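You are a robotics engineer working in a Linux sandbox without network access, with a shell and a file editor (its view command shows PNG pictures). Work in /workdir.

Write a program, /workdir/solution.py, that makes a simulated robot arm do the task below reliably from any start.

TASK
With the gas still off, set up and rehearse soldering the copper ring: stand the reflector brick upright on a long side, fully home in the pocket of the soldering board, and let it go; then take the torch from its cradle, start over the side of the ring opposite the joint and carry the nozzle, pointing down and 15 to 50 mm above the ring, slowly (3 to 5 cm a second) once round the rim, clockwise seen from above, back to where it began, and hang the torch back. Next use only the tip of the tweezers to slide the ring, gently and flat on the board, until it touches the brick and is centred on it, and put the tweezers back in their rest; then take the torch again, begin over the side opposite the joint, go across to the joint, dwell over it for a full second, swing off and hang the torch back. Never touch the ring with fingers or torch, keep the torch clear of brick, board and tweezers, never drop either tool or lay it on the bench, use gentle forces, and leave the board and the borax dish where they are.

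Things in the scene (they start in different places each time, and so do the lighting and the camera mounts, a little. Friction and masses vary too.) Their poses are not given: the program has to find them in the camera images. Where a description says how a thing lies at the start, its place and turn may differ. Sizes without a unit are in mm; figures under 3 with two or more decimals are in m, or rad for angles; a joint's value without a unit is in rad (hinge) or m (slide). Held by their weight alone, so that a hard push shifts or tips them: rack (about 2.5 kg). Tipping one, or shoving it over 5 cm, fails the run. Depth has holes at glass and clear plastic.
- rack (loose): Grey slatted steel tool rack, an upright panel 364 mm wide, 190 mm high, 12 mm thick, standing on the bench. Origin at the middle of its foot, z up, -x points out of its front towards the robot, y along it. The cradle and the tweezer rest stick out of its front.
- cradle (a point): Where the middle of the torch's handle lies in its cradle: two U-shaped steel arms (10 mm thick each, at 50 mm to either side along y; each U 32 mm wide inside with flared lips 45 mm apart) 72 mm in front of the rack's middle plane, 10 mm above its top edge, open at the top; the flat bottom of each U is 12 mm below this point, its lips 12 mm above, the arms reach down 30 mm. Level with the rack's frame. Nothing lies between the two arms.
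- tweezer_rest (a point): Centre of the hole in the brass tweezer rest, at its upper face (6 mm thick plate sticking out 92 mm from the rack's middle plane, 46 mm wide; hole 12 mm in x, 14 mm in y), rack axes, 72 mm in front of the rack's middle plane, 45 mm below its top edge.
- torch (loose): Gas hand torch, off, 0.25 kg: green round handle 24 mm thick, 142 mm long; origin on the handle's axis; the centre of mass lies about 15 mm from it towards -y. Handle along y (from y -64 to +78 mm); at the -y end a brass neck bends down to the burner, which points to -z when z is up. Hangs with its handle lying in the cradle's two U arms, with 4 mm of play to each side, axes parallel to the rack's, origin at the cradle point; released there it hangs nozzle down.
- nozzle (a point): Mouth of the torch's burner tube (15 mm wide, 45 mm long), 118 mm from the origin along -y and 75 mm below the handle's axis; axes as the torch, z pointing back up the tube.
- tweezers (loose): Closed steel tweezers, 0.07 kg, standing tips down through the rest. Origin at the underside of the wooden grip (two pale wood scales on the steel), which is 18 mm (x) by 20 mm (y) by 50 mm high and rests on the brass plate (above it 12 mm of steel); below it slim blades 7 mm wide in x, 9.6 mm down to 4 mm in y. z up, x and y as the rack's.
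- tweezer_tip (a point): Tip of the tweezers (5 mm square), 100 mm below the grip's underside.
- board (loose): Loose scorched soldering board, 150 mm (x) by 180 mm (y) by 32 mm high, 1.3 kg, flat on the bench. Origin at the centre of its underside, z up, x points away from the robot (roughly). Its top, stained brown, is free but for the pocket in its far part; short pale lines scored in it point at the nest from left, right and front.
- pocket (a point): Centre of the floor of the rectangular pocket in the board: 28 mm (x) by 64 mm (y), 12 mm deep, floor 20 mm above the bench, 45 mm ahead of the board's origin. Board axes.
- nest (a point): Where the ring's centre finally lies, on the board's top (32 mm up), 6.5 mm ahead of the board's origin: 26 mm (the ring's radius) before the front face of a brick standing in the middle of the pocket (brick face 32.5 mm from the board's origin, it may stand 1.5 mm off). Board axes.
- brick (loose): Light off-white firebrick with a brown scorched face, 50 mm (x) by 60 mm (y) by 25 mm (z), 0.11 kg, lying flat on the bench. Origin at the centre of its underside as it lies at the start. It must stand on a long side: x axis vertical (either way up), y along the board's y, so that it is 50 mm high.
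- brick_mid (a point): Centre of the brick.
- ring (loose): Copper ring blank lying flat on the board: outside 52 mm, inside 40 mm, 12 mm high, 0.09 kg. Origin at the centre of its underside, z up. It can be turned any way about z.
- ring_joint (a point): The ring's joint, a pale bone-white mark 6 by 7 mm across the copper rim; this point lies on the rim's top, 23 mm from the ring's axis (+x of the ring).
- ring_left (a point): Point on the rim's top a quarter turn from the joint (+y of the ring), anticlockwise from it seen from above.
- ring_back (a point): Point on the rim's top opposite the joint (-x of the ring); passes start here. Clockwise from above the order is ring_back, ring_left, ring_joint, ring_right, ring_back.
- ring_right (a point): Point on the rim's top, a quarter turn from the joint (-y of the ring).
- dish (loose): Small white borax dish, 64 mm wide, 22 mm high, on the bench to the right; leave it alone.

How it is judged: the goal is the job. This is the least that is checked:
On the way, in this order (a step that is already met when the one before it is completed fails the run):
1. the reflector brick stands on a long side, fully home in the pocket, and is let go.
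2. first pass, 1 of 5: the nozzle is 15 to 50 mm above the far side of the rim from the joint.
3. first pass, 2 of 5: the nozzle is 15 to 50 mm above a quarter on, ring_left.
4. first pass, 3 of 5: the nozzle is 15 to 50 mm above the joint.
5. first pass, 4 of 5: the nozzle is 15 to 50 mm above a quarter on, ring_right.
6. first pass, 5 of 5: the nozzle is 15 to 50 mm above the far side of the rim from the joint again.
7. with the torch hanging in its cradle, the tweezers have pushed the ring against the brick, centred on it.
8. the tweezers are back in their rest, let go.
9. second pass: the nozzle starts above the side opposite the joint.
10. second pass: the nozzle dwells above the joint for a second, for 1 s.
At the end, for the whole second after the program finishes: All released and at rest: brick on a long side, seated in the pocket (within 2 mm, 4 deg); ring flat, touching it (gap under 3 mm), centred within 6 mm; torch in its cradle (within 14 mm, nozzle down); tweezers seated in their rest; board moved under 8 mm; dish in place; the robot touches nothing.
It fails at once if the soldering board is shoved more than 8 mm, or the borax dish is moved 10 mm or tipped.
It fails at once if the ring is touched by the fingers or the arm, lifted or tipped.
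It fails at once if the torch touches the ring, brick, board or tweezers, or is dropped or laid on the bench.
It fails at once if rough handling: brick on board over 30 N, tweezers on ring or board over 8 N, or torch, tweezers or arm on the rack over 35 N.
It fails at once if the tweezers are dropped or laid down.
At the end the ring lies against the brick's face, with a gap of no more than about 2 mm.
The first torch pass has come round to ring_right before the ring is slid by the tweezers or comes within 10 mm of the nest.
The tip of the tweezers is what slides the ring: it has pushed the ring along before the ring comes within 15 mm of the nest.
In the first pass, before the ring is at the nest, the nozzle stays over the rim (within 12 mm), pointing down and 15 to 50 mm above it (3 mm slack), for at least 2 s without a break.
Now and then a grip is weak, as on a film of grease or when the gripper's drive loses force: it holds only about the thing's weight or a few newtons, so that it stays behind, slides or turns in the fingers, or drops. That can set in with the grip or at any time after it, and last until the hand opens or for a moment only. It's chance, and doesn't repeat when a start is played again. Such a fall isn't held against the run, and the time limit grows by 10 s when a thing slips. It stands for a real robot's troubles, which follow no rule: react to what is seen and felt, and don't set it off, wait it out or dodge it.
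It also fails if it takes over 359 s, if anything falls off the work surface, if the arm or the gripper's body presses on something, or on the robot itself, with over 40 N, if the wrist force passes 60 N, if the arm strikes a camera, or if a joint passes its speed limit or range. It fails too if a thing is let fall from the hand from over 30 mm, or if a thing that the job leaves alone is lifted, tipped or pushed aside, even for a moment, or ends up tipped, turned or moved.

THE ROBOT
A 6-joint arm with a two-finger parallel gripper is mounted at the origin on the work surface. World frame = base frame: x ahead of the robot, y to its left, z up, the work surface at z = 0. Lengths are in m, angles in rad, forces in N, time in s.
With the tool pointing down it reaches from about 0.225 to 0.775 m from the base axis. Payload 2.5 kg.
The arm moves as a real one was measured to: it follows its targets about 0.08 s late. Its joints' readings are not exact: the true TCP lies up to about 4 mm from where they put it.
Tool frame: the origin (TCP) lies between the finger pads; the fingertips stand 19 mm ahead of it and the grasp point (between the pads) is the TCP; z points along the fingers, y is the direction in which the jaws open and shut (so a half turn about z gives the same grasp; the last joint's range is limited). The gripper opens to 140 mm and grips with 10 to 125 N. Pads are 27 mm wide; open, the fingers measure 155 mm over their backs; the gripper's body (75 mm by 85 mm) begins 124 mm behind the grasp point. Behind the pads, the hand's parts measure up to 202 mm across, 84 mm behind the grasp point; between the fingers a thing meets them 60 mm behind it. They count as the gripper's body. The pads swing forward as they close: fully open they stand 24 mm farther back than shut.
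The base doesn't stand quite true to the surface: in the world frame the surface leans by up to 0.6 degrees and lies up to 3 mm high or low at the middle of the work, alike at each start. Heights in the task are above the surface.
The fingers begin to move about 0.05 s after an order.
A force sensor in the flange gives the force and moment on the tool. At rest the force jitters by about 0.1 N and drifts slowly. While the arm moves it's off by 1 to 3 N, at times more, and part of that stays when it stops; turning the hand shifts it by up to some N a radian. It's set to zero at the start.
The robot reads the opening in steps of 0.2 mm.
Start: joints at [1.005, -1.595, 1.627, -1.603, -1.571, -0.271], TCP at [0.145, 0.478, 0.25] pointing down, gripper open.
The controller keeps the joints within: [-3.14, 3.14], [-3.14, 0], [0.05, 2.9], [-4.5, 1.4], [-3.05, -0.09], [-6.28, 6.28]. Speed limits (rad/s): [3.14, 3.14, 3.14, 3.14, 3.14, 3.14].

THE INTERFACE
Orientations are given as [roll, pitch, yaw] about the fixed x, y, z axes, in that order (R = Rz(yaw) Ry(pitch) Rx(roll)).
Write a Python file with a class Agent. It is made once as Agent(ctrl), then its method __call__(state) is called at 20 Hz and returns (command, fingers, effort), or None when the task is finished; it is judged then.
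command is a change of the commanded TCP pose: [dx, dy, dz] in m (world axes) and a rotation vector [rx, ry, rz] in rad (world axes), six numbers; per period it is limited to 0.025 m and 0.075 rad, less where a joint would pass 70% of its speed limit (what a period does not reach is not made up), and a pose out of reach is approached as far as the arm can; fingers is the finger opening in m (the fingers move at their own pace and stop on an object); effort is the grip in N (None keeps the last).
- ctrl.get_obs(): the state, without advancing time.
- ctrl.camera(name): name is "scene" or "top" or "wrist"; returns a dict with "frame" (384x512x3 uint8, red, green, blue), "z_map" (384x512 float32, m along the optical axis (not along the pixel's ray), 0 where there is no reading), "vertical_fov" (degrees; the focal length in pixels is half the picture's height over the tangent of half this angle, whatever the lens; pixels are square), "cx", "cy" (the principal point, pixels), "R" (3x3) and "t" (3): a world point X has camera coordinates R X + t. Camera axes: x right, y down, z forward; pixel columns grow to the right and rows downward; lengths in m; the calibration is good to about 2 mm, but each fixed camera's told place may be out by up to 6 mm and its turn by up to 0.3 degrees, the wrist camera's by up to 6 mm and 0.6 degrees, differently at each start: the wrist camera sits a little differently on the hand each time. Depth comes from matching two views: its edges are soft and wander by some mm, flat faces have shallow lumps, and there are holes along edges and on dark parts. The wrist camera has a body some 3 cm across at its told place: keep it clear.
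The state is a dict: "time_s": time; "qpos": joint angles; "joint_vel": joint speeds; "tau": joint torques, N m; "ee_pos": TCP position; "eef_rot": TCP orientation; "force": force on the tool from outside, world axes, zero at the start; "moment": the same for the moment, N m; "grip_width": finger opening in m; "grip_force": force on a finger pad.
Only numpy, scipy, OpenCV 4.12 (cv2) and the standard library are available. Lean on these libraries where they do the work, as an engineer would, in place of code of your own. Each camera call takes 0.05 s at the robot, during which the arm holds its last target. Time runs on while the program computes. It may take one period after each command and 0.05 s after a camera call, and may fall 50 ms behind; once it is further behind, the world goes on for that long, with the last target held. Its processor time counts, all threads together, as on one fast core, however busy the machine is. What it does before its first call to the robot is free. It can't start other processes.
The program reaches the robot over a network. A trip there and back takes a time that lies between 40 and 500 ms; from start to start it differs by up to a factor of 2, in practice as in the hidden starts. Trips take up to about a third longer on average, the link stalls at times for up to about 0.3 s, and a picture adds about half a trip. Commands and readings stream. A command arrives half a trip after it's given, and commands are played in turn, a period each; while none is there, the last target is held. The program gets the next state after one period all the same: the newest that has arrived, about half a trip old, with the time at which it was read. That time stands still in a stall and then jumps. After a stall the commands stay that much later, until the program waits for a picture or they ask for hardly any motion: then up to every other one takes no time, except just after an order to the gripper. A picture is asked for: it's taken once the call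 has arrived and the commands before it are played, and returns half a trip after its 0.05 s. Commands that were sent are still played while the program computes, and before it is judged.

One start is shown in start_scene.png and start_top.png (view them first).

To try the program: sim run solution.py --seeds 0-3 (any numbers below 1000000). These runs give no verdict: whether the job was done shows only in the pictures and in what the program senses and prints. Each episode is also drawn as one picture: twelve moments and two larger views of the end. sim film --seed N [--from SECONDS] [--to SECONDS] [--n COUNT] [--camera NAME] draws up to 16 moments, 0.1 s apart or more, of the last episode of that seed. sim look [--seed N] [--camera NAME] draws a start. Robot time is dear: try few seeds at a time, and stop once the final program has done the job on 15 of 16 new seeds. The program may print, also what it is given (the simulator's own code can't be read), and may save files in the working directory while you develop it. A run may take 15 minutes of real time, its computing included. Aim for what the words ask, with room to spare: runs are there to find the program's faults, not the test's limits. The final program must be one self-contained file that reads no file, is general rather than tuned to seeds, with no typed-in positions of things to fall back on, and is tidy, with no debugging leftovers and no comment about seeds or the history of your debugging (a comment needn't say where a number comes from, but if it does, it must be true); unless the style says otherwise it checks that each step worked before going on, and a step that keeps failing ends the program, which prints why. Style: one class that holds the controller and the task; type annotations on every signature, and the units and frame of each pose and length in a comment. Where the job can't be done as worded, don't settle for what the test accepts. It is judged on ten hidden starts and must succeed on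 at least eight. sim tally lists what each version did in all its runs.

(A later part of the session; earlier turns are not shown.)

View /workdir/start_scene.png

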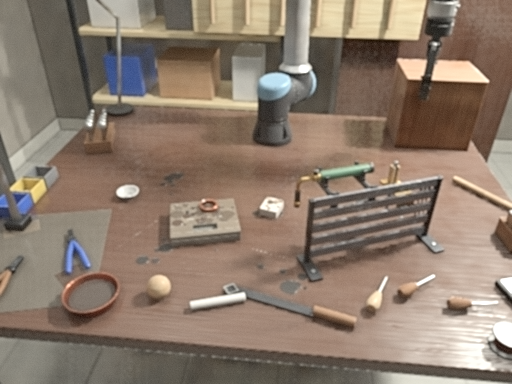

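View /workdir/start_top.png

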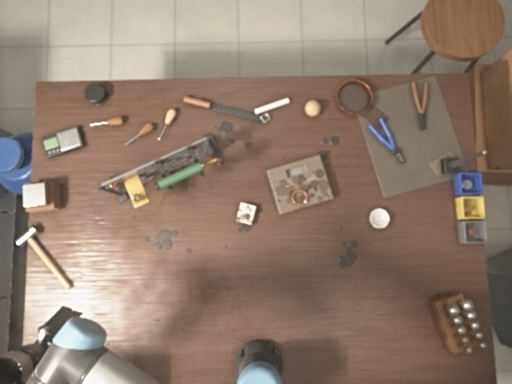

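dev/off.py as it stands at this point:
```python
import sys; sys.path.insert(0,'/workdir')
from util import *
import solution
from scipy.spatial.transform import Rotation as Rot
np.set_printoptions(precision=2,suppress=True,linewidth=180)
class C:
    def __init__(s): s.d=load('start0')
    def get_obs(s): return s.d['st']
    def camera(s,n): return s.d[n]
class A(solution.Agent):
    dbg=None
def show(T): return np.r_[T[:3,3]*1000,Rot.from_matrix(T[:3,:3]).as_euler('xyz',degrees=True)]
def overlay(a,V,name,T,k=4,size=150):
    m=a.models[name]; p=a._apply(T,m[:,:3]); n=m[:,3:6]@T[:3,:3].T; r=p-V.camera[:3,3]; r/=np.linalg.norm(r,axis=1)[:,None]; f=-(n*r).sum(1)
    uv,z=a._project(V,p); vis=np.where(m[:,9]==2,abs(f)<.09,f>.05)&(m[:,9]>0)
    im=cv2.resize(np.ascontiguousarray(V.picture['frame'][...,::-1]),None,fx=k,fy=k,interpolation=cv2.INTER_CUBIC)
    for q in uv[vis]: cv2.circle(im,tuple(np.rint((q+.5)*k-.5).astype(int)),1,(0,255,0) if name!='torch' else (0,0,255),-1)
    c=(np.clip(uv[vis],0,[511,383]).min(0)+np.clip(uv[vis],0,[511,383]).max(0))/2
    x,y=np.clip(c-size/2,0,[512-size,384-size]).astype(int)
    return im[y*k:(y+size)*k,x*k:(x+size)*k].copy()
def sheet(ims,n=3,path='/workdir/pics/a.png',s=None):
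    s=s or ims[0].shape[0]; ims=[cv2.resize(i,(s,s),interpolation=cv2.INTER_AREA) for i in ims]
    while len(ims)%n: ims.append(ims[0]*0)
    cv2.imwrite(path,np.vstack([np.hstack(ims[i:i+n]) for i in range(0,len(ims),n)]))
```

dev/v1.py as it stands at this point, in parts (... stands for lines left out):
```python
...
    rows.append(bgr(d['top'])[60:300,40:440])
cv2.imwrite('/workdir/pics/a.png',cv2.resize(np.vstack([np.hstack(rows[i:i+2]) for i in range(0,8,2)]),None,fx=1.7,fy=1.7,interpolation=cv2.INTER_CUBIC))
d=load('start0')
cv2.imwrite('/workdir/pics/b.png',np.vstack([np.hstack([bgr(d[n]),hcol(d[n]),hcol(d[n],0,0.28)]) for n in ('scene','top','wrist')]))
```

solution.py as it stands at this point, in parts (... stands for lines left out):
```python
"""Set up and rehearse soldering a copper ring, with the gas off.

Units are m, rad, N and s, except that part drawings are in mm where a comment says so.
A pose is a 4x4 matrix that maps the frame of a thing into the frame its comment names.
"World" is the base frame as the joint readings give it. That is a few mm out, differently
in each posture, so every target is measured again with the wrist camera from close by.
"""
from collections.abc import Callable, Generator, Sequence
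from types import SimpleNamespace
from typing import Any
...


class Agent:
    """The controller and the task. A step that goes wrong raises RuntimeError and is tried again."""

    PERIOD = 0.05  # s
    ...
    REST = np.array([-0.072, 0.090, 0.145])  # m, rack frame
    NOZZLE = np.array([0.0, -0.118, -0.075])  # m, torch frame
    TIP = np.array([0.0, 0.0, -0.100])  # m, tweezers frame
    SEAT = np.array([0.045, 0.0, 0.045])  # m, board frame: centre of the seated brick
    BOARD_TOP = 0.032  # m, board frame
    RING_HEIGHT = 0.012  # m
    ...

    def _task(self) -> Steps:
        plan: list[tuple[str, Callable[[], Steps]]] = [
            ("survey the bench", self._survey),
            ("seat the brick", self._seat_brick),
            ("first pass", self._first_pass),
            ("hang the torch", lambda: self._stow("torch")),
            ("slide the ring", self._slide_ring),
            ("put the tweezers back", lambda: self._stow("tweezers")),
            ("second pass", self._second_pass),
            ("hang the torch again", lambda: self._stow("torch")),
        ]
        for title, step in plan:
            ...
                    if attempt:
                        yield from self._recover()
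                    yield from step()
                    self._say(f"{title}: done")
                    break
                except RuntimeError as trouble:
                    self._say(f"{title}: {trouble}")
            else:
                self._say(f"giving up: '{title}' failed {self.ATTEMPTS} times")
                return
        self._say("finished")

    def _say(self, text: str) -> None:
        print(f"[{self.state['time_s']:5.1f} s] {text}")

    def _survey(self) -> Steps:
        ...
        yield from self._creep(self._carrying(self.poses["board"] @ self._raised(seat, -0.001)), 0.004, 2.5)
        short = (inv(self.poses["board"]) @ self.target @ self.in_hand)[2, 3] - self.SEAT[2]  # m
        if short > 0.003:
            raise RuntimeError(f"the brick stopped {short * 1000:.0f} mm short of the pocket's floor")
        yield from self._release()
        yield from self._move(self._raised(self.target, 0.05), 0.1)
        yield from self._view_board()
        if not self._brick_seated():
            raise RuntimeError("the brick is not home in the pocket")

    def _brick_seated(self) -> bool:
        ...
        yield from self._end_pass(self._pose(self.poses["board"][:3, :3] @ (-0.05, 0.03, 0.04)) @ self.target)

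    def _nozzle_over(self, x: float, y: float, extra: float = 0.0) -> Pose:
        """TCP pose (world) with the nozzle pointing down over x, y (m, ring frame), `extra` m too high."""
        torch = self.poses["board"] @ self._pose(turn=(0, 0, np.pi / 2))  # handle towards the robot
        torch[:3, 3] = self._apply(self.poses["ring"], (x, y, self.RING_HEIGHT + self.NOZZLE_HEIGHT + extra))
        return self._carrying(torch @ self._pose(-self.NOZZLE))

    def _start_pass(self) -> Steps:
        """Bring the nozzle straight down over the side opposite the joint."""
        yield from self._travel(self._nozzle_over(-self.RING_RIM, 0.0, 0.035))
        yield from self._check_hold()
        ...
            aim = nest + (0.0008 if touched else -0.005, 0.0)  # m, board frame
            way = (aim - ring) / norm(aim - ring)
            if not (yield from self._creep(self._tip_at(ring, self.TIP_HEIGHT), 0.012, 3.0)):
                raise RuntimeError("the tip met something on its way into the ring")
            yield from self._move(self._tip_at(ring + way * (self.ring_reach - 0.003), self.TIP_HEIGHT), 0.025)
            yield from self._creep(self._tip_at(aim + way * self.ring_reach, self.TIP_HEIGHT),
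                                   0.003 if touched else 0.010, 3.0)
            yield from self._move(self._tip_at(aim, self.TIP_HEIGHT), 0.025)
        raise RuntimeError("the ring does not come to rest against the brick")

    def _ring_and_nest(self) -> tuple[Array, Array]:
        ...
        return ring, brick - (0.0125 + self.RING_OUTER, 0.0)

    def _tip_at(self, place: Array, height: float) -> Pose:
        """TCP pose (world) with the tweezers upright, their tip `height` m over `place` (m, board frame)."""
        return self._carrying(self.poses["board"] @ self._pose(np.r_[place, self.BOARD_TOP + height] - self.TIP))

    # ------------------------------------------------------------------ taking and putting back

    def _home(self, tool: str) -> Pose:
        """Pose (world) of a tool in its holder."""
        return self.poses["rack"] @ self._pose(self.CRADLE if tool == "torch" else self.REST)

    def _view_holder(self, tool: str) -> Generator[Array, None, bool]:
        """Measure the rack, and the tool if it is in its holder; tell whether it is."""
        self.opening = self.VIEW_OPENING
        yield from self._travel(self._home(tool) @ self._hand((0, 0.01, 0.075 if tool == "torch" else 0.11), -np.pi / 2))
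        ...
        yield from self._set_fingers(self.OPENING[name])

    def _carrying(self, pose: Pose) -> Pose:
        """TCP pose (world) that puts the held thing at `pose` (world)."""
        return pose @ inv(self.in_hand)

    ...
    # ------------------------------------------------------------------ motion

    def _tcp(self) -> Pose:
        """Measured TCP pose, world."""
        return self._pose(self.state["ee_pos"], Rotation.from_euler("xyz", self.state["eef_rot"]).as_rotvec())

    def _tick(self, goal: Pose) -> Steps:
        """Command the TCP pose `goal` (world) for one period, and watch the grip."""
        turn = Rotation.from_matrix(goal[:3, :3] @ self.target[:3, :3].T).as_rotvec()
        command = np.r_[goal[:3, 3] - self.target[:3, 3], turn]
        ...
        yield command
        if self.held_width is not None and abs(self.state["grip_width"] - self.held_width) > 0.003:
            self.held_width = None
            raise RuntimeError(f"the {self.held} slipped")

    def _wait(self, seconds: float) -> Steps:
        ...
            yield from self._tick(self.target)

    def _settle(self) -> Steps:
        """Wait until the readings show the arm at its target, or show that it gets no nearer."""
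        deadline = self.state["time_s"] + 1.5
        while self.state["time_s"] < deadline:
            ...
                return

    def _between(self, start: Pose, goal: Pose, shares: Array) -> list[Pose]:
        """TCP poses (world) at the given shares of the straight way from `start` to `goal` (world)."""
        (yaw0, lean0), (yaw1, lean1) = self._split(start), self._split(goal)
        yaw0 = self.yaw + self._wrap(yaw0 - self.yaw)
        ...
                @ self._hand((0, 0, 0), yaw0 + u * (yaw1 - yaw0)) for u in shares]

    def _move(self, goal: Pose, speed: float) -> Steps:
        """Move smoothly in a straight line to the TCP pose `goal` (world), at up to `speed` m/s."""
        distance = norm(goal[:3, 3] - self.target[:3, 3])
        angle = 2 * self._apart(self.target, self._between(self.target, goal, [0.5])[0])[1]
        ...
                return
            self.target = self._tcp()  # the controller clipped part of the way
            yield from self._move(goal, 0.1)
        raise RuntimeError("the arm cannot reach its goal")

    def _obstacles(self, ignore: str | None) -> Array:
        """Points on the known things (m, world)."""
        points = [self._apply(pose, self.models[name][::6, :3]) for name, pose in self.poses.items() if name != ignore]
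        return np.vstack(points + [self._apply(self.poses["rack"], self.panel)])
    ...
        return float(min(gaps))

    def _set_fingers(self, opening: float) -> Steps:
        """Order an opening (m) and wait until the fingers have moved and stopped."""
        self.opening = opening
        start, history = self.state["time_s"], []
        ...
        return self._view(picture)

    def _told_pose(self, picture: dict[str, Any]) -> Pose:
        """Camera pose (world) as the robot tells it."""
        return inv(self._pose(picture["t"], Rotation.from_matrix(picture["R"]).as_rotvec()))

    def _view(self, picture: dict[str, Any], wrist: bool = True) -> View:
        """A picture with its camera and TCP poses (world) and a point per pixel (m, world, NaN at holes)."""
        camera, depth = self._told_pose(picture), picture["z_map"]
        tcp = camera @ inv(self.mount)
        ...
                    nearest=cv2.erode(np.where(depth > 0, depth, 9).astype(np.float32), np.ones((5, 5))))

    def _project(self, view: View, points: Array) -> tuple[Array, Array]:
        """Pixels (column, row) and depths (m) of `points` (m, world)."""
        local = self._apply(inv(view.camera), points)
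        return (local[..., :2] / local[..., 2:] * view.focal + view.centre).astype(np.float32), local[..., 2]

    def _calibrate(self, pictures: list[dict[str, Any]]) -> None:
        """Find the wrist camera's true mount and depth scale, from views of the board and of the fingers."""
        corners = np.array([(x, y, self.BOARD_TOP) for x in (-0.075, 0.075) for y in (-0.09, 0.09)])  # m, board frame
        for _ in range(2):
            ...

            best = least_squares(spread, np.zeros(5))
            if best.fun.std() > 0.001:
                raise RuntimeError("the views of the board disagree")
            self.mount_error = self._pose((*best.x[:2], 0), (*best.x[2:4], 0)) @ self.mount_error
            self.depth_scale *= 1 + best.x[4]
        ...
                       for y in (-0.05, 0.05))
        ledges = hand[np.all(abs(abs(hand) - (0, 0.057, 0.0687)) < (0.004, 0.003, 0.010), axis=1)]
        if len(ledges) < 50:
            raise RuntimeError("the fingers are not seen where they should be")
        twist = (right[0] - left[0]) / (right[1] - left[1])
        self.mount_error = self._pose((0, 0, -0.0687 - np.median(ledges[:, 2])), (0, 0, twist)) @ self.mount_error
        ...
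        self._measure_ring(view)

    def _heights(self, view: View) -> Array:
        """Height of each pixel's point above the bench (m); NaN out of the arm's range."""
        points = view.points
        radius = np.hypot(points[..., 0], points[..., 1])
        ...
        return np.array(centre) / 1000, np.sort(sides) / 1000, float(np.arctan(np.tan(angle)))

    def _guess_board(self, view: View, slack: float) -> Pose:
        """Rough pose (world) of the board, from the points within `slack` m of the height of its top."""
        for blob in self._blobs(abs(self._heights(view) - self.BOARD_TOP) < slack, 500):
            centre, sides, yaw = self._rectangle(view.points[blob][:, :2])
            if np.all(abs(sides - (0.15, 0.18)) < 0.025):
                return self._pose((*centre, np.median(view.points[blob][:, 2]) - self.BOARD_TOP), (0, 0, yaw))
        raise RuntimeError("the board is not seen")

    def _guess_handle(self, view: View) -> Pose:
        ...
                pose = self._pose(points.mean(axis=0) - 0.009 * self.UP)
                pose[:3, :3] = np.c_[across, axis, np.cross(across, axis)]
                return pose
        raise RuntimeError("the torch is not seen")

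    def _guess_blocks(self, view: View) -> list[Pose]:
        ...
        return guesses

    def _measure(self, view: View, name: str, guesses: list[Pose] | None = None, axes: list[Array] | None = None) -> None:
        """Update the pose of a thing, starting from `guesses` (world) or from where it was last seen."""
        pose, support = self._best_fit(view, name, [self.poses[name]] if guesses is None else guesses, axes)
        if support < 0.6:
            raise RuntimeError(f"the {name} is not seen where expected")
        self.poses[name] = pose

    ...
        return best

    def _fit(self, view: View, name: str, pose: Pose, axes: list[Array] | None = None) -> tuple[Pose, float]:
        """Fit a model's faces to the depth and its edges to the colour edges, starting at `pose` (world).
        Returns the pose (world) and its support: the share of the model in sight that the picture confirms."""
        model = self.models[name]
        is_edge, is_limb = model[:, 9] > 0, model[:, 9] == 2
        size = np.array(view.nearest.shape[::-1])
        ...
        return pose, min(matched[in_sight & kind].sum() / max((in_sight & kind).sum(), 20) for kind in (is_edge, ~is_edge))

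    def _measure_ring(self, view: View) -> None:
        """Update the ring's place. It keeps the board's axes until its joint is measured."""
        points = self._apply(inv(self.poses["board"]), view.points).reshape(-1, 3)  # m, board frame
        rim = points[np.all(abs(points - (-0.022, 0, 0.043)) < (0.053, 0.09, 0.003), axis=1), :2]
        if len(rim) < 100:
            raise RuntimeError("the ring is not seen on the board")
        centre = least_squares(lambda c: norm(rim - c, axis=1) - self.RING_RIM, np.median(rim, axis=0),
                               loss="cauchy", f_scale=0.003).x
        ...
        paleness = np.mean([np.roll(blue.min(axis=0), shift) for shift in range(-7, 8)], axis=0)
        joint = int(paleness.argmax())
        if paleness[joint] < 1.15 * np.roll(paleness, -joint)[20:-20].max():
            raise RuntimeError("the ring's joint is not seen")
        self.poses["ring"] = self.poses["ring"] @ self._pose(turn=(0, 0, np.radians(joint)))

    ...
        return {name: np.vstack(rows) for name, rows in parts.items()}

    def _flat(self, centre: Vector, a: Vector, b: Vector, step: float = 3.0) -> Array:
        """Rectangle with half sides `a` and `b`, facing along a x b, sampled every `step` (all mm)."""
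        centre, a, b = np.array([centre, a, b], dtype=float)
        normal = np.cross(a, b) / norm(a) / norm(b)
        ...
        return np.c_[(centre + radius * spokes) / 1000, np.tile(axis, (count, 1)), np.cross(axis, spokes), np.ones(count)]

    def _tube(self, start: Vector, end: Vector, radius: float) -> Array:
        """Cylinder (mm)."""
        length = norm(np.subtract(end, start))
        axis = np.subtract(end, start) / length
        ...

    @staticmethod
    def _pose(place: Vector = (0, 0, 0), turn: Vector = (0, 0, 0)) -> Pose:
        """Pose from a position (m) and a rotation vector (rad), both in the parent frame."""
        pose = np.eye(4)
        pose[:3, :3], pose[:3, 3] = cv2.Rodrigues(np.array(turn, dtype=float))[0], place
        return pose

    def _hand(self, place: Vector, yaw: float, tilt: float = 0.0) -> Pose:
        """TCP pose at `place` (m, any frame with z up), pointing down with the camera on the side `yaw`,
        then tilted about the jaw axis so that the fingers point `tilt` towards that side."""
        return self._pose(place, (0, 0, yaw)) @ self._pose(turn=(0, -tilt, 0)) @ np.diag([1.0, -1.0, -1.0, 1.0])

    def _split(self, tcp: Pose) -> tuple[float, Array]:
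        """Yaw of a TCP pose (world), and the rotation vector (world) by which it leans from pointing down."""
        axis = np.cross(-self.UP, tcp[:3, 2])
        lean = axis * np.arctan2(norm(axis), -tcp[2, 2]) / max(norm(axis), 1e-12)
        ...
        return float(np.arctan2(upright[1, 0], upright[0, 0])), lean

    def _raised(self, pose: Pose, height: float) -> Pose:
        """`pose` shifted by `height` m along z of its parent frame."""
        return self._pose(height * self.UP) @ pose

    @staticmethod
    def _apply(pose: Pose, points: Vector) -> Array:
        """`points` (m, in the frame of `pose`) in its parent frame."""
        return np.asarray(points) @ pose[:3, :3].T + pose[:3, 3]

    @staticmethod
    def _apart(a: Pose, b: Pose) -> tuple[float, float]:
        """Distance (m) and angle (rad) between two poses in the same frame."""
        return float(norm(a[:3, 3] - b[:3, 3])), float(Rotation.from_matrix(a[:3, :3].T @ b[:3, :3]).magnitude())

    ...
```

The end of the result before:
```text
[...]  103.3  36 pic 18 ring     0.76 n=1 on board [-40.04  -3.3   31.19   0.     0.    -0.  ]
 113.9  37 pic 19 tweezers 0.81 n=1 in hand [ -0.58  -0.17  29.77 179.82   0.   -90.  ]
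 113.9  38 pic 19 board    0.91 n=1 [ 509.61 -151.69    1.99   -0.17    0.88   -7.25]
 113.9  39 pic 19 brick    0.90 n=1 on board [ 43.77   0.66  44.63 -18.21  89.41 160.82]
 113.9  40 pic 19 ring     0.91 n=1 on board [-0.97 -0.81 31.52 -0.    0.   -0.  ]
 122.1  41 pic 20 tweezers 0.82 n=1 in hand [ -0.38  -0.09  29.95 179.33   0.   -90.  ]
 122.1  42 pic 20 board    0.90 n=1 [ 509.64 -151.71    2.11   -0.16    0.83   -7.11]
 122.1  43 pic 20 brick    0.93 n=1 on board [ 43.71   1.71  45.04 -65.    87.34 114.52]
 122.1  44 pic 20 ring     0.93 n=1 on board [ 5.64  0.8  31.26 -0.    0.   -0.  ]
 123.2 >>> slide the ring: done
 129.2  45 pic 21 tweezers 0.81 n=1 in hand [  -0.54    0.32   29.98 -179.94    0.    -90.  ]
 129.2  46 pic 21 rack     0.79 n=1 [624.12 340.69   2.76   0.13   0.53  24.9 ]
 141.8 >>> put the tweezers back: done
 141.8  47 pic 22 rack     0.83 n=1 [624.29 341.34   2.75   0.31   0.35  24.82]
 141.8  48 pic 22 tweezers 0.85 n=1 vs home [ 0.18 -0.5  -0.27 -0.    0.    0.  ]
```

```bash
cd /workdir/dev; cat > v9.py <<'EOF'
from off import *
ims=[]
for key in('run_a_6174','run_a_16060'):
    D=load(key); a=A(C()); a.mount,a.mount_error,a.depth_scale=D['cal']
    for j in (43,50,41):
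        i,name,T,q,g,held,tcp,poses,t=D['fits'][j]; V=a._view(D['pics'][i]); ims.append(overlay(a,V,name,T,k=6,size=120))
sheet(ims,s=600)
D=load('run_a_6174'); L=D['log']
t=np.array([l[0]['time_s'] for l in L]); F=np.array([l[0]['force'] for l in L]); p=np.array([l[0]['ee_pos'] for l in L]); g=np.array([l[0]['grip_force'] for l in L])
rows=[]
for t0,t1 in((30,45),(76,91),(104,121),(126,140)):
    k=(t>t0)&(t<t1); im=np.full((300,1500,3),255,np.uint8); x=(t[k]-t0)/(t1-t0)*1500
    for y in range(0,300,20): cv2.line(im,(0,y),(1500,y),(230,230,230))
    for s in range(t0,t1): cv2.putText(im,str(s),(int((s-t0)/(t1-t0)*1500),295),0,.4,(0,0,0))
    for c,col in enumerate([(0,0,255),(0,160,0),(255,0,0)]): cv2.polylines(im,[np.c_[x,200-(F[k,c]-np.median(F[k,c]))*20].astype(np.int32)],False,col)
    cv2.polylines(im,[np.c_[x,280-(p[k,2]-p[k,2].min())*2000].astype(np.int32)],False,(0,0,0)); rows.append(im)
cv2.imwrite('/workdir/pics/b.png',np.vstack(rows))
EOF
python3 v9.py
```

View /workdir/pics/a.png

View /workdir/pics/b.png

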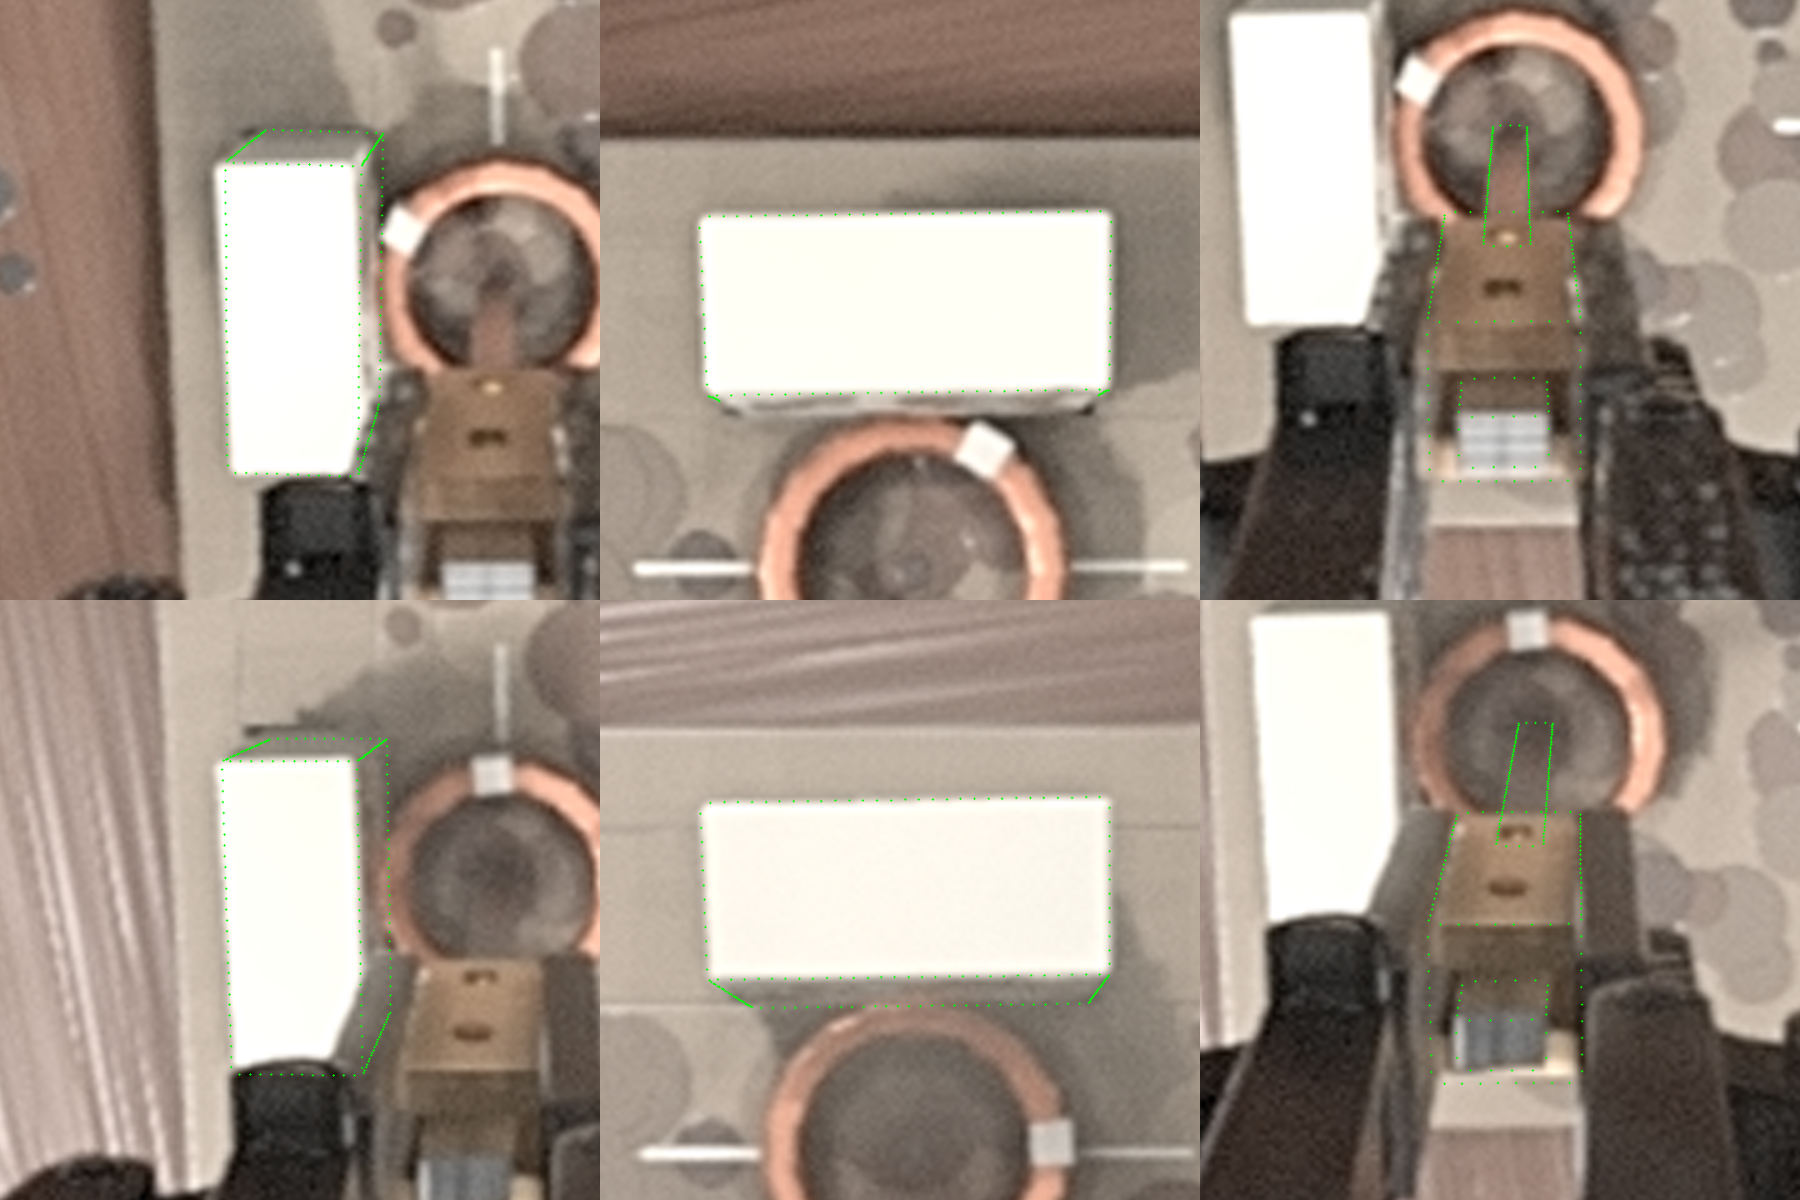

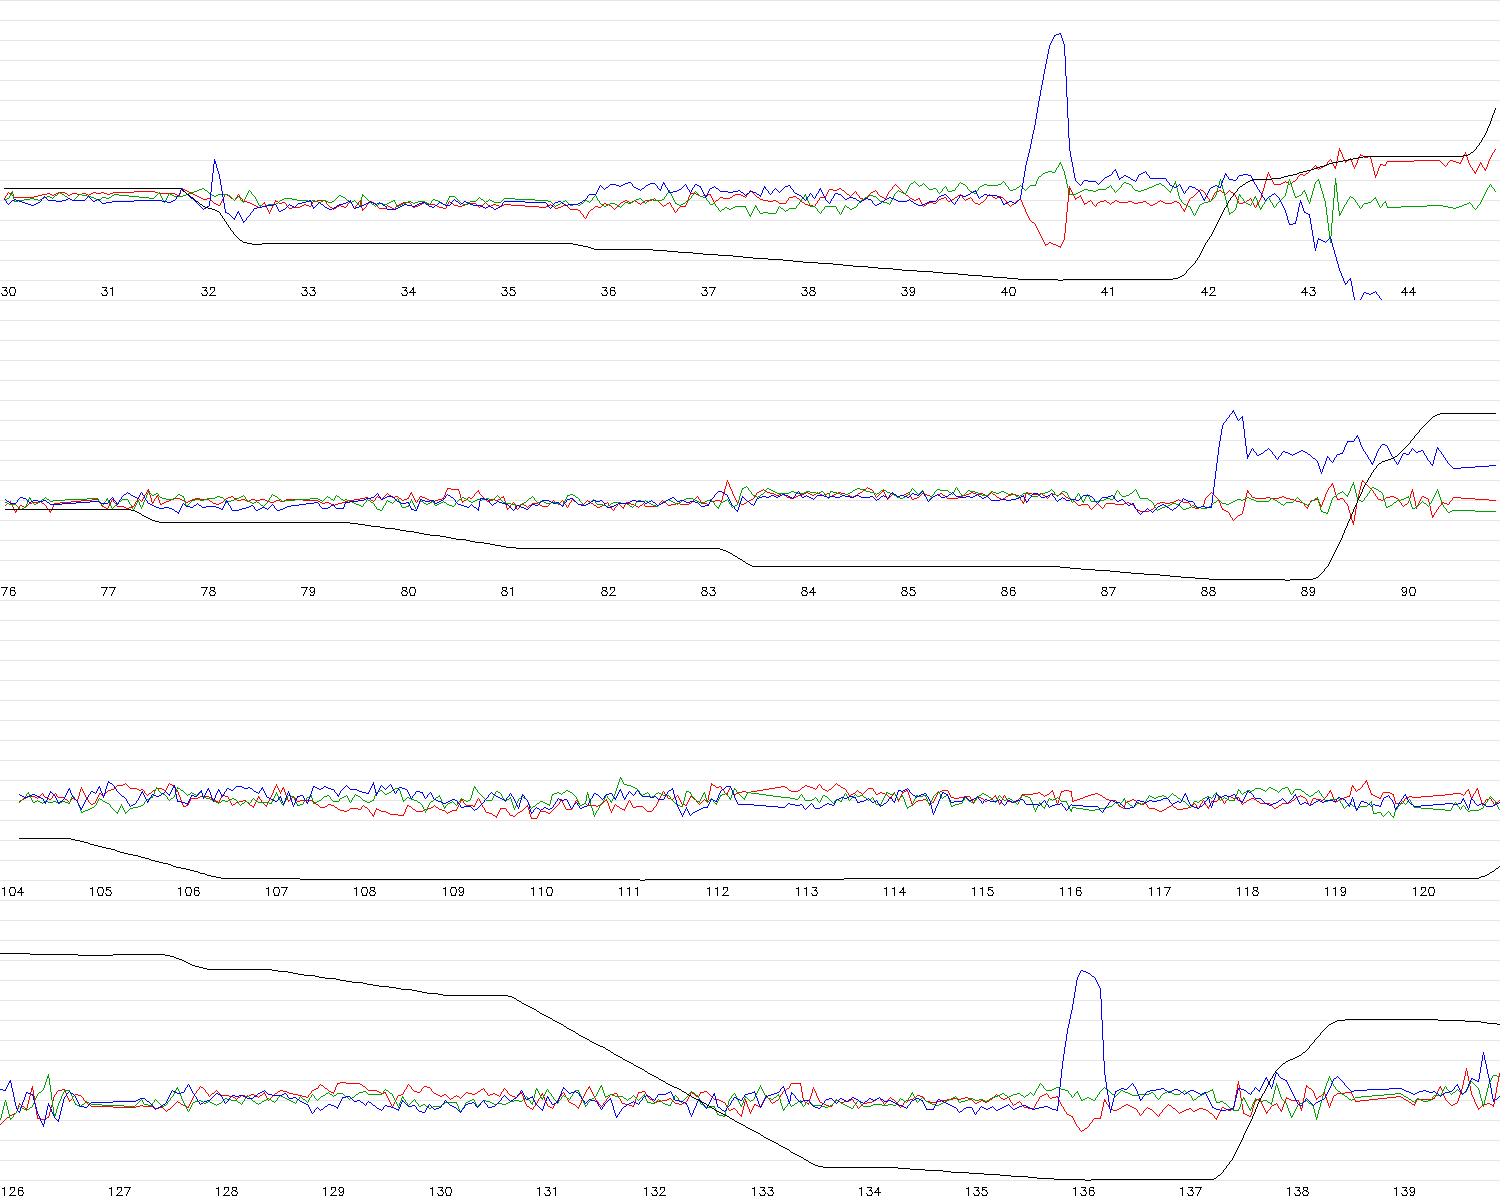

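```bash
cd /workdir; cp solution.py dev/v1_solution.py; cat > solution.py <<'EOF'
"""Set up and rehearse soldering a copper ring, with the gas off.

Units are m, rad, N and s, except that part drawings are in mm where a comment says so.
A pose is a 4x4 matrix that maps the frame of a thing into the frame its comment names.
"World" is the base frame as the joint readings give it. That is a few mm out, differently
in each posture, so every target is measured again with the wrist camera from close by.
Frames are those of the task, except that the brick's origin is its centre.
"""
from collections.abc import Callable, Generator, Sequence
from itertools import product
from types import SimpleNamespace
from typing import Any

import cv2
import numpy as np
from numpy.linalg import inv, norm
from scipy.optimize import least_squares
from scipy.spatial.transform import Rotation

Array = np.ndarray
Vector = Sequence[float] | Array
Pose = np.ndarray
View = SimpleNamespace
Steps = Generator[Array, None, Any]  # yields one motion command per period


class Agent:
    """The controller and the task. A step that goes wrong raises RuntimeError and is tried again."""

    PERIOD = 0.05  # s
    ATTEMPTS = 4
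    UP = np.array([0.0, 0.0, 1.0])  # z axis of any frame

    HOLDERS = {"torch": np.array([-0.072, -0.060, 0.200]),  # m, rack frame
               "tweezers": np.array([-0.072, 0.090, 0.145])}
    CLEAR = {"torch": 0.035, "tweezers": 0.112}  # m of lift that free a tool from its holder
    NOZZLE = np.array([0.0, -0.118, -0.075])  # m, torch frame
    TIP = np.array([0.0, 0.0, -0.100])  # m, tweezers frame
    SEAT = np.array([0.045, 0.0, 0.045])  # m, board frame: centre of the seated brick
    BOARD_TOP = 0.032  # m, board frame
    RING_HEIGHT = 0.012  # m
    RING_OUTER, RING_RIM = 0.026, 0.023  # m, radii

    NOZZLE_HEIGHT = 0.037  # m above the ring, which also clears the brick
    PASS_SPEED = 0.04  # m/s
    DWELL = 1.3  # s
    TIP_HEIGHT = 0.005  # m above the board

    VIEW_OPENING = 0.080  # m
    OPENING = {"brick": 0.078, "torch": 0.044, "tweezers": 0.040}  # m, around the thing
    WIDTH = {"brick": 0.060, "torch": 0.024, "tweezers": 0.019}  # m, on the thing
    EFFORT = {"brick": 35.0, "torch": 45.0, "tweezers": 35.0}  # N
    SUPPORT = 0.6  # share of a model that a picture must confirm

    # Boxes that enclose each thing: centre and size (mm, frame of the thing).
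    HULLS = {
        "board": [((0, 0, 16), (150, 180, 32))],
        "brick": [((0, 0, 0), (50, 60, 25))],
        "ring": [((0, 0, 6), (48, 48, 12))],
        "rack": [((0, 0, 95), (14, 364, 190)), ((-46, 90, 142), (92, 46, 6))]
                + [((-50, y, 191), (96, 10, 42)) for y in (-110, -10)],
        "torch": [((0, 7, 0), (24, 142, 24)), ((0, -93, 5), (16, 58, 28)), ((0, -118, -37), (15, 15, 76))],
        "tweezers": [((0, 0, 31), (18, 20, 62)), ((0, 0, -50), (7, 9, 100))],
    }

    def __init__(self, ctrl: Any) -> None:
        self.ctrl = ctrl
        self.models = self._make_models()
        self.shells = {name: np.vstack([self._box(*box, 10)[::3, :3] for box in hull])
                       for name, hull in self.HULLS.items()}  # points on the hulls (m, frame of the thing)
        self.state = ctrl.get_obs()
        self.target = self._tcp()  # commanded TCP pose, world
        self.yaw = self._split(self.target)[0]  # rad, of the target, not wrapped
        self.opening = float(self.state["grip_width"])  # m, commanded
        self.effort = 20.0  # N
        self.mount = inv(self.target) @ self._told_pose(ctrl.camera("wrist"))  # told camera pose, tool frame
        self.mount_error = np.eye(4)  # takes the told camera pose to the true one, tool frame
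        self.depth_scale = 1.0
        self.poses: dict[str, Pose] = {}  # things where last seen, world
        self.clutter = np.empty((0, 3))  # m, world: low things seen by the last search
        self.tool_out: str | None = None  # tool that has not been seen back in its holder
        self.held: str | None = None
        self.in_hand = np.eye(4)  # the held thing, tool frame
        self.held_width: float | None = None  # m, opening that is being watched
        self.watch_force = False
        self.brick_pick: Pose | None = None  # TCP pose (world) where the brick was first picked up
        self.steps = self._task()

    def __call__(self, state: dict[str, Any]) -> tuple[Array, float, float] | None:
        self.state = state
        command = next(self.steps, None)
        return None if command is None else (command, self.opening, self.effort)

    # ------------------------------------------------------------------ the task

    def _task(self) -> Steps:
        plan: list[tuple[str, Callable[[], Steps]]] = [
            ("survey the bench", self._survey),
            ("seat the brick", self._seat_brick),
            ("first pass", self._first_pass),
            ("hang the torch", self._stow),
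            ("slide the ring", self._slide_ring),
            ("put the tweezers back", self._stow),
            ("second pass", self._second_pass),
            ("hang the torch again", self._stow),
        ]
        for title, step in plan:
            for attempt in range(self.ATTEMPTS):
                try:
                    if attempt:
                        yield from self._recover()
                    yield from step()
                    self._say(f"{title}: done")
                    break
                except RuntimeError as trouble:
                    self._say(f"{title}: {trouble}")
            else:
                self._say(f"giving up: '{title}' failed {self.ATTEMPTS} times")
                return
        self._say("finished")

    def _say(self, text: str) -> None:
        print(f"[{self.state['time_s']:5.1f} s] {text}")

    def _survey(self) -> Steps:
        """Place things roughly with the top camera, then calibrate the wrist camera and measure them."""
        top = self._view(self.ctrl.camera("top"), wrist=False)
        self.poses["board"] = self._guess_board(top, 0.009)
        self._place_rack(self._level(self._guess_handle(top)))
        self.opening = self.VIEW_OPENING
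        yield from self._travel(self._home("torch") @ self._hand((0, 0, 0.085), np.pi / 2))
        rack_picture = (yield from self._look()).picture
        pictures = []
        for height, turn in ((0.19, np.pi / 2), (0.12, np.pi / 2), (0.12, 0.0), (0.12, -np.pi / 2)):
            yield from self._travel(self.poses["board"] @ self._hand((0, 0, height), turn))
            view = yield from self._look()
            if not pictures:
                self.poses["board"] = self._guess_board(view, 0.003)
            pictures.append(view.picture)
        self._calibrate(pictures)
        self._measure_ring(self._view(pictures[-1]))
        view = self._view(rack_picture)
        torch = self._level(self._guess_handle(view))
        self._measure(view, "torch", [torch @ self._pose((0, y, 0)) for y in (0, 0.008, -0.008)])
        self._place_rack(self._level(self.poses["torch"]))
        self._measure(view, "rack", [self.poses["rack"] @ self._pose((0, y, 0)) for y in (0, 0.006, -0.006)])

    def _place_rack(self, torch: Pose) -> None:
        """Infer rack and tools from the pose (world) of the hanging torch."""
        self.poses["rack"] = torch @ self._pose(-self.HOLDERS["torch"])
        self.poses.update({tool: self._home(tool) for tool in self.HOLDERS})

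    def _seat_brick(self) -> Steps:
        """Grip the brick's ends with the hand leaning 45 degrees one way, and lean it the other way."""
        between = (self.poses["board"][:3, 3] + self.poses["torch"][:3, 3]) / 2  # m, world
        yield from self._search("brick", self.poses["brick"][:3, 3] if "brick" in self.poses else 0.87 * between)
        if norm((inv(self.poses["board"]) @ self.poses["brick"])[:3, 3] - self.SEAT) > 0.0035:
            yield from self._pick("brick")
            yield from self._travel(self._carrying(self._raised_seat(0.04)))
            self._measure((yield from self._check_hold()), "board")
            yield from self._move(self._carrying(self._raised_seat(0.017)), 0.06)
            self._measure((yield from self._check_hold()), "board")
            yield from self._move(self._carrying(self._raised_seat(0.0145)), 0.02)
            self.watch_force = False
            yield from self._creep([(self._carrying(self._raised_seat(height)), speed)
                                    for height, speed in ((0.010, 0.003), (0.003, 0.008), (-0.001, 0.003))], 2.5)
            short = (inv(self.poses["board"]) @ self.target @ self.in_hand)[2, 3] - self.SEAT[2]  # m
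            if short > 0.003:
                raise RuntimeError(f"the brick stopped {short * 1000:.0f} mm short of the pocket's floor")
            yield from self._release()
        yield from self._view_board()

    def _raised_seat(self, height: float) -> Pose:
        """Pose (world) of the brick `height` m above its seat, its scorched face towards the ring."""
        standing = self._pose(turn=(0, -np.pi / 2, 0)) @ self._pose(turn=(0, 0, np.pi))
        return self.poses["board"] @ self._pose(self.SEAT + height * self.UP) @ standing

    def _view_board(self) -> Steps:
        """With an empty hand, measure board, seated brick, ring and joint from above the ring."""
        self.opening = self.VIEW_OPENING
        for shift in (0.0, 0.05, -0.04):  # m; another viewpoint moves the glints on the copper
            yield from self._travel(self.poses["board"] @ self._hand((-0.06 + shift, 0, 0.125), 0.0))
            view = yield from self._look()
            self._measure_work(view)
            if self._measure_joint(view):
                return
        raise RuntimeError("the ring's joint is not seen")

    def _first_pass(self) -> Steps:
        yield from self._take("torch")
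        yield from self._start_pass()
        count = round(2 * np.pi * self.RING_RIM / self.PASS_SPEED / self.PERIOD)
        for angle in np.linspace(np.pi, -np.pi, count + 1)[1:]:
            yield from self._tick(self._nozzle_over(self.RING_RIM * np.cos(angle), self.RING_RIM * np.sin(angle)))
        yield from self._settle()
        yield from self._move(self._raised(self.target, 0.04), 0.08)
        yield from self._check_hold()  # the pass counts only if the torch sat still in the hand

    def _second_pass(self) -> Steps:
        yield from self._view_board()
        if not self._ring_home(0.0012):
            yield from self._slide_ring()
            yield from self._stow()
            yield from self._view_board()
        yield from self._take("torch")
        yield from self._start_pass()
        count = round(2 * self.RING_RIM / self.PASS_SPEED / self.PERIOD)
        for x in np.linspace(-self.RING_RIM, self.RING_RIM, count + 1)[1:]:
            yield from self._tick(self._nozzle_over(x, 0.0))
        yield from self._settle()
        yield from self._wait(self.DWELL)
        yield from self._move(self._pose(self.poses["board"][:3, :3] @ (-0.07, 0.04, 0.04)) @ self.target, 0.12)
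        yield from self._check_hold()

    def _start_pass(self) -> Steps:
        """Bring the nozzle straight down over the side opposite the joint."""
        yield from self._travel(self._nozzle_over(-self.RING_RIM, 0.0, 0.035))
        yield from self._check_hold()
        yield from self._move(self._nozzle_over(-self.RING_RIM, 0.0), 0.06)
        yield from self._settle()

    def _nozzle_over(self, x: float, y: float, extra: float = 0.0) -> Pose:
        """TCP pose (world) with the nozzle pointing down over x, y (m, ring frame), `extra` m too high."""
        torch = self.poses["board"] @ self._pose(turn=(0, 0, np.pi / 2))  # handle towards the robot
        torch[:3, 3] = self._apply(self.poses["ring"], (x, y, self.RING_HEIGHT + self.NOZZLE_HEIGHT + extra))
        return self._carrying(torch @ self._pose(-self.NOZZLE))

    def _slide_ring(self) -> Steps:
        """Push the ring along by its inner wall: led like that, it follows the tip and cannot veer off."""
        yield from self._take("tweezers")
        yield from self._travel(self._tip_at(self._ring_and_nest()[0], 0.05))
        self._measure_work((yield from self._check_hold()))
        reach = 0.018  # m from the ring's centre to the tip that leads it
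        for _ in range(6):
            ring, nest = self._ring_and_nest()
            last = norm(nest - ring) < 0.008
            aim = nest + (0.0009 if last else -0.005, 0.0)  # m, board frame; the brick has play to yield
            way = (aim - ring) / norm(aim - ring)
            yield from self._move(self._tip_at(ring, max(self._tip_height() - 0.035, self.TIP_HEIGHT)), 0.06)
            if not (yield from self._creep([(self._tip_at(ring, self.TIP_HEIGHT), 0.01)], 3.0)):
                raise RuntimeError("the tip met something on its way into the ring")
            yield from self._creep([(self._tip_at(ring + way * (reach - 0.004), self.TIP_HEIGHT), 0.02),
                                    (self._tip_at(aim + way * reach, self.TIP_HEIGHT), 0.004 if last else 0.012)], 3.0)
            yield from self._move(self._tip_at(aim, self.TIP_HEIGHT), 0.04)
            self._measure_work((yield from self._check_hold()))
            if last and self._ring_home(0.0004):
                yield from self._move(self._raised(self.target, 0.055), 0.1)
                return
            if not self._ring_home(0.0004):
                reach += float(np.clip((aim - self._ring_and_nest()[0]) @ way, -0.001, 0.001))
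        raise RuntimeError("the ring does not come to rest against the brick")

    def _ring_and_nest(self) -> tuple[Array, Array]:
        """Centre of the ring, and where it touches the middle of the brick (m, x and y, board frame)."""
        to_board = inv(self.poses["board"])
        ring, brick = (to_board @ self.poses["ring"])[:2, 3], (to_board @ self.poses["seated brick"])[:2, 3]
        return ring, brick - (0.0125 + self.RING_OUTER, 0.0)

    def _ring_home(self, gap: float) -> bool:
        """Whether the ring is centred on the brick and within `gap` m of it."""
        ring, nest = self._ring_and_nest()
        return bool(nest[0] - ring[0] < gap and abs(nest[1] - ring[1]) < 0.002 + gap)

    def _tip_at(self, place: Array, height: float) -> Pose:
        """TCP pose (world) with the tweezers upright, their tip `height` m over `place` (m, board frame)."""
        return self._carrying(self.poses["board"] @ self._pose(np.r_[place, self.BOARD_TOP + height] - self.TIP))

    def _tip_height(self) -> float:
        """Commanded height (m) of the tweezers' tip above the board."""
        return float(self._apply(inv(self.poses["board"]) @ self.target @ self.in_hand, self.TIP)[2] - self.BOARD_TOP)

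    # ------------------------------------------------------------------ taking and putting back

    def _home(self, tool: str) -> Pose:
        """Pose (world) of a tool in its holder."""
        return self.poses["rack"] @ self._pose(self.HOLDERS[tool])

    def _from_home(self, tool: str, pose: Pose) -> Array:
        """Offset (m, rack axes) from its holder of a tool at `pose` (world)."""
        return (inv(self._home(tool)) @ pose)[:3, 3]

    def _take(self, tool: str) -> Steps:
        self.tool_out = tool
        yield from self._stow(0.025)
        self.tool_out = tool
        yield from self._pick(tool)
        yield from self._check_hold()
        yield from self._move(self._pose(self.poses["rack"][:3, 0] * -0.07) @ self.target, 0.15)

    def _stow(self, tolerance: float = 0.006) -> Steps:
        """Get the tool that is out into its holder, from the hand or from wherever it lies,
        until it is seen there upright and within `tolerance` m."""
        tool = self.tool_out
        if tool is None:
            return
        for _ in range(self.ATTEMPTS):
            if self.held:
                yield from self._put_back(tool)
            near = norm(self._from_home(tool, self.poses[tool])[:2]) < 0.05
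            if not (near and (yield from self._view_holder(tool))):
                yield from self._search(tool, self.poses[tool][:3, 3])
            upright = self.poses[tool][:3, 2] @ self.poses["rack"][:3, 2] > np.cos(np.radians(8))
            if upright and norm(self._from_home(tool, self.poses[tool])) < tolerance:
                self.tool_out = None
                return
            self._say(f"picking up the {tool}: not properly in the holder")
            yield from self._pick(tool)
        raise RuntimeError(f"the {tool} will not stay in the holder")

    def _view_holder(self, tool: str) -> Generator[Array, None, bool]:
        """Measure the rack, and the tool if it is in its holder; tell whether it is."""
        self.opening = self.VIEW_OPENING
        yield from self._travel(self._home(tool) @ self._hand((0, 0.01, 0.075 if tool == "torch" else 0.11), -np.pi / 2))
        view = yield from self._look()
        self._measure(view, "rack", axes=[self.UP])
        if tool == "torch":
            guesses = [self._pose((0, y, 0), (0, roll, 0)) for y in (0, -0.012, 0.012) for roll in (0, -0.5, 0.5)]
        else:
            guesses = [self._pose(turn=(0, 0, yaw)) for yaw in (0, -0.5, 0.5)]
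        pose, support = self._best_fit(view, tool, [self._home(tool) @ guess for guess in guesses],
                                       None if tool == "torch" else [])
        if support >= self.SUPPORT:
            self.poses[tool] = pose
        return support >= self.SUPPORT

    def _put_back(self, tool: str) -> Steps:
        """Lower the held tool into its holder and let go."""
        self.watch_force = False
        clear = self.CLEAR[tool]
        if norm(self._from_home(tool, self.target @ self.in_hand)[:2]) > 0.03:
            above = self._raised(self._placing(tool), clear)
            yield from self._travel(self._carrying(self._pose(self.poses["rack"][:3, 0] * -0.07) @ above))
            yield from self._move(self._carrying(above), 0.12)
        self._measure((yield from self._inspect()), "rack", axes=[self.UP])
        goal, up = self._carrying(self._placing(tool)), self.poses["rack"][:3, 2]
        height = self._from_home(tool, self.target @ self.in_hand)[2]  # m
        yield from self._move(self._pose(up * height) @ goal, 0.04)
        stages = [(0.103, 0.02), (0.096, 0.005), (0.004, 0.04), (-0.001, 0.004)]  # m above home, m/s
        yield from self._creep([(self._pose(up * level) @ goal, speed) for level, speed in stages
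                                if level < max(height, 0.0)], 3.5)
        short = self._from_home(tool, self.target @ self.in_hand)[2]  # m
        if short > 0.004:
            yield from self._move(self._pose(up * (clear - short)) @ self.target, 0.06)
            raise RuntimeError(f"the {tool} stopped {short * 1000:.0f} mm above the holder")
        yield from self._release()

    def _placing(self, tool: str, in_hand: Pose | None = None) -> Pose:
        """Best pose (world) in its holder for a tool that sits at `in_hand` (tool frame; default: as held)."""
        if tool == "torch":
            # Let go askew, the torch swings down by itself, shifted so that it passes the rack's end.
            options = [self._pose((0, -0.016 if roll < -25 else 0, 0), (0, np.radians(roll), 0))
                       for roll in sorted(range(-100, 101, 10), key=abs)]
        else:
            options = [self._pose(turn=(0, 0, turn * np.pi / 2)) for turn in (0, 1, -1, 2)]
        obstacles = self._obstacles(tool)
        for option in options:
            tcp = self._home(tool) @ option @ inv(self.in_hand if in_hand is None else in_hand)
            if self._feasible(tcp, tool, obstacles, 0.0):
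                return self._home(tool) @ option
        raise RuntimeError(f"the {tool} cannot be put back as it is held")

    def _grasps(self, name: str) -> list[Pose]:
        """TCP poses in the frame of the thing, the best first."""
        pose = self.poses[name]
        if name == "brick":
            grasps = [self._pose(turn=flip) @ self._brick_grasp() for flip in np.pi * np.eye(4, 3)]
            return sorted(grasps, key=lambda grasp: -norm(
                self._apply(pose @ grasp, (0, 0, -0.2)) - self.poses["rack"][:3, 3]))
        if name == "torch":
            top = np.arctan2(pose[2, 0], pose[2, 2])  # rad about the handle, from its z axis to straight up
            options = product((-0.008, 0.002, 0.011), (-0.015, 0.0, -0.027, 0.02, -0.04), (0, 0.25, -0.25),
                              (0, 0.35, -0.35, 0.7, -0.7), (-1, 1))
            ranked = sorted(options, key=lambda o: 10 * o[0] + 20 * abs(o[1] + 0.015) + 3 * abs(o[2]) + abs(o[3]) + 0.4 * o[4])
            return [self._pose(turn=(0, top + roll, 0)) @ self._hand((0, along, depth), side * np.pi / 2, lean)
                    for depth, along, roll, lean, side in ranked]
        upright = [self._hand((0, 0, 0.030), yaw) for yaw in np.pi * np.array([-0.5, 0, 0.5, 1])]
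        return upright + [self._pose(turn=(0, 0, turn * np.pi / 2)) @ self._hand((offset, 0, 0.030), np.pi * side, lean * (2 * side - 1))
                          for side in (1, 0) for offset, lean in ((0.0165, np.pi / 4), (0.019, np.pi / 4)) for turn in range(4)]

    def _brick_grasp(self) -> Pose:
        """TCP pose in the brick's frame, such that the pads clear the bench and later the board."""
        return self._hand((-0.014, 0, 0.0125), np.pi, -np.pi / 4)

    def _choose_grasp(self, name: str) -> Pose:
        """The best TCP pose (frame of the thing) from which it can be both picked up and put away."""
        pose, obstacles = self.poses[name], np.vstack([self._obstacles(name), self.clutter])
        floor = self._apply(pose, self.models[name][:, :3])[:, 2].min()  # m, world
        for grasp in self._grasps(name):
            if self._feasible(pose @ grasp, name, obstacles, floor):
                try:
                    if name != "brick":
                        self._placing(name, inv(grasp))
                    return grasp
                except RuntimeError:
                    continue
        raise RuntimeError(f"the {name} cannot be gripped there")

    def _pick(self, name: str) -> Steps:
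        """Grip a thing and lift it clear."""
        grasp = self._choose_grasp(name)
        in_holder = name != "brick" and norm(self._from_home(name, self.poses[name])) < 0.03
        self.opening = self.OPENING[name]
        yield from self._travel(self.poses[name] @ grasp @ self._pose((0, 0, -0.06 if in_holder else -0.11)))
        if not in_holder:
            yield from self._move(self.poses[name] @ grasp @ self._pose((0, 0, -0.055)), 0.12)
            self._measure((yield from self._look()), name)
        goal = self.poses[name] @ grasp
        yield from self._move(goal @ self._pose((0, 0, -0.05)), 0.1)
        yield from self._move(goal, 0.07)
        yield from self._settle()
        self.effort = self.EFFORT[name]
        yield from self._set_fingers(0.0)
        width = self.state["grip_width"]
        if abs(width - self.WIDTH[name]) > 0.005:
            yield from self._set_fingers(self.OPENING[name])
            raise RuntimeError(f"the fingers closed to {width * 1000:.0f} mm on the {name}")
        self.held, self.held_width, self.watch_force = name, width, True
        self.in_hand = inv(self._brick_grasp() if name == "brick" else grasp)
        self.clutter = np.empty((0, 3))
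        if name == "brick" and self.brick_pick is None:
            self.brick_pick = goal
        if in_holder:
            yield from self._move(self._pose(self.poses["rack"][:3, 2] * self.CLEAR[name]) @ self.target, 0.1)
        else:
            yield from self._move(self._raised(self.target, 0.03), 0.08)
            yield from self._move(self.target @ self._pose((0, 0, -0.07)), 0.15)

    def _release(self) -> Steps:
        """Let go and back away."""
        name = self.held
        self._let_go()
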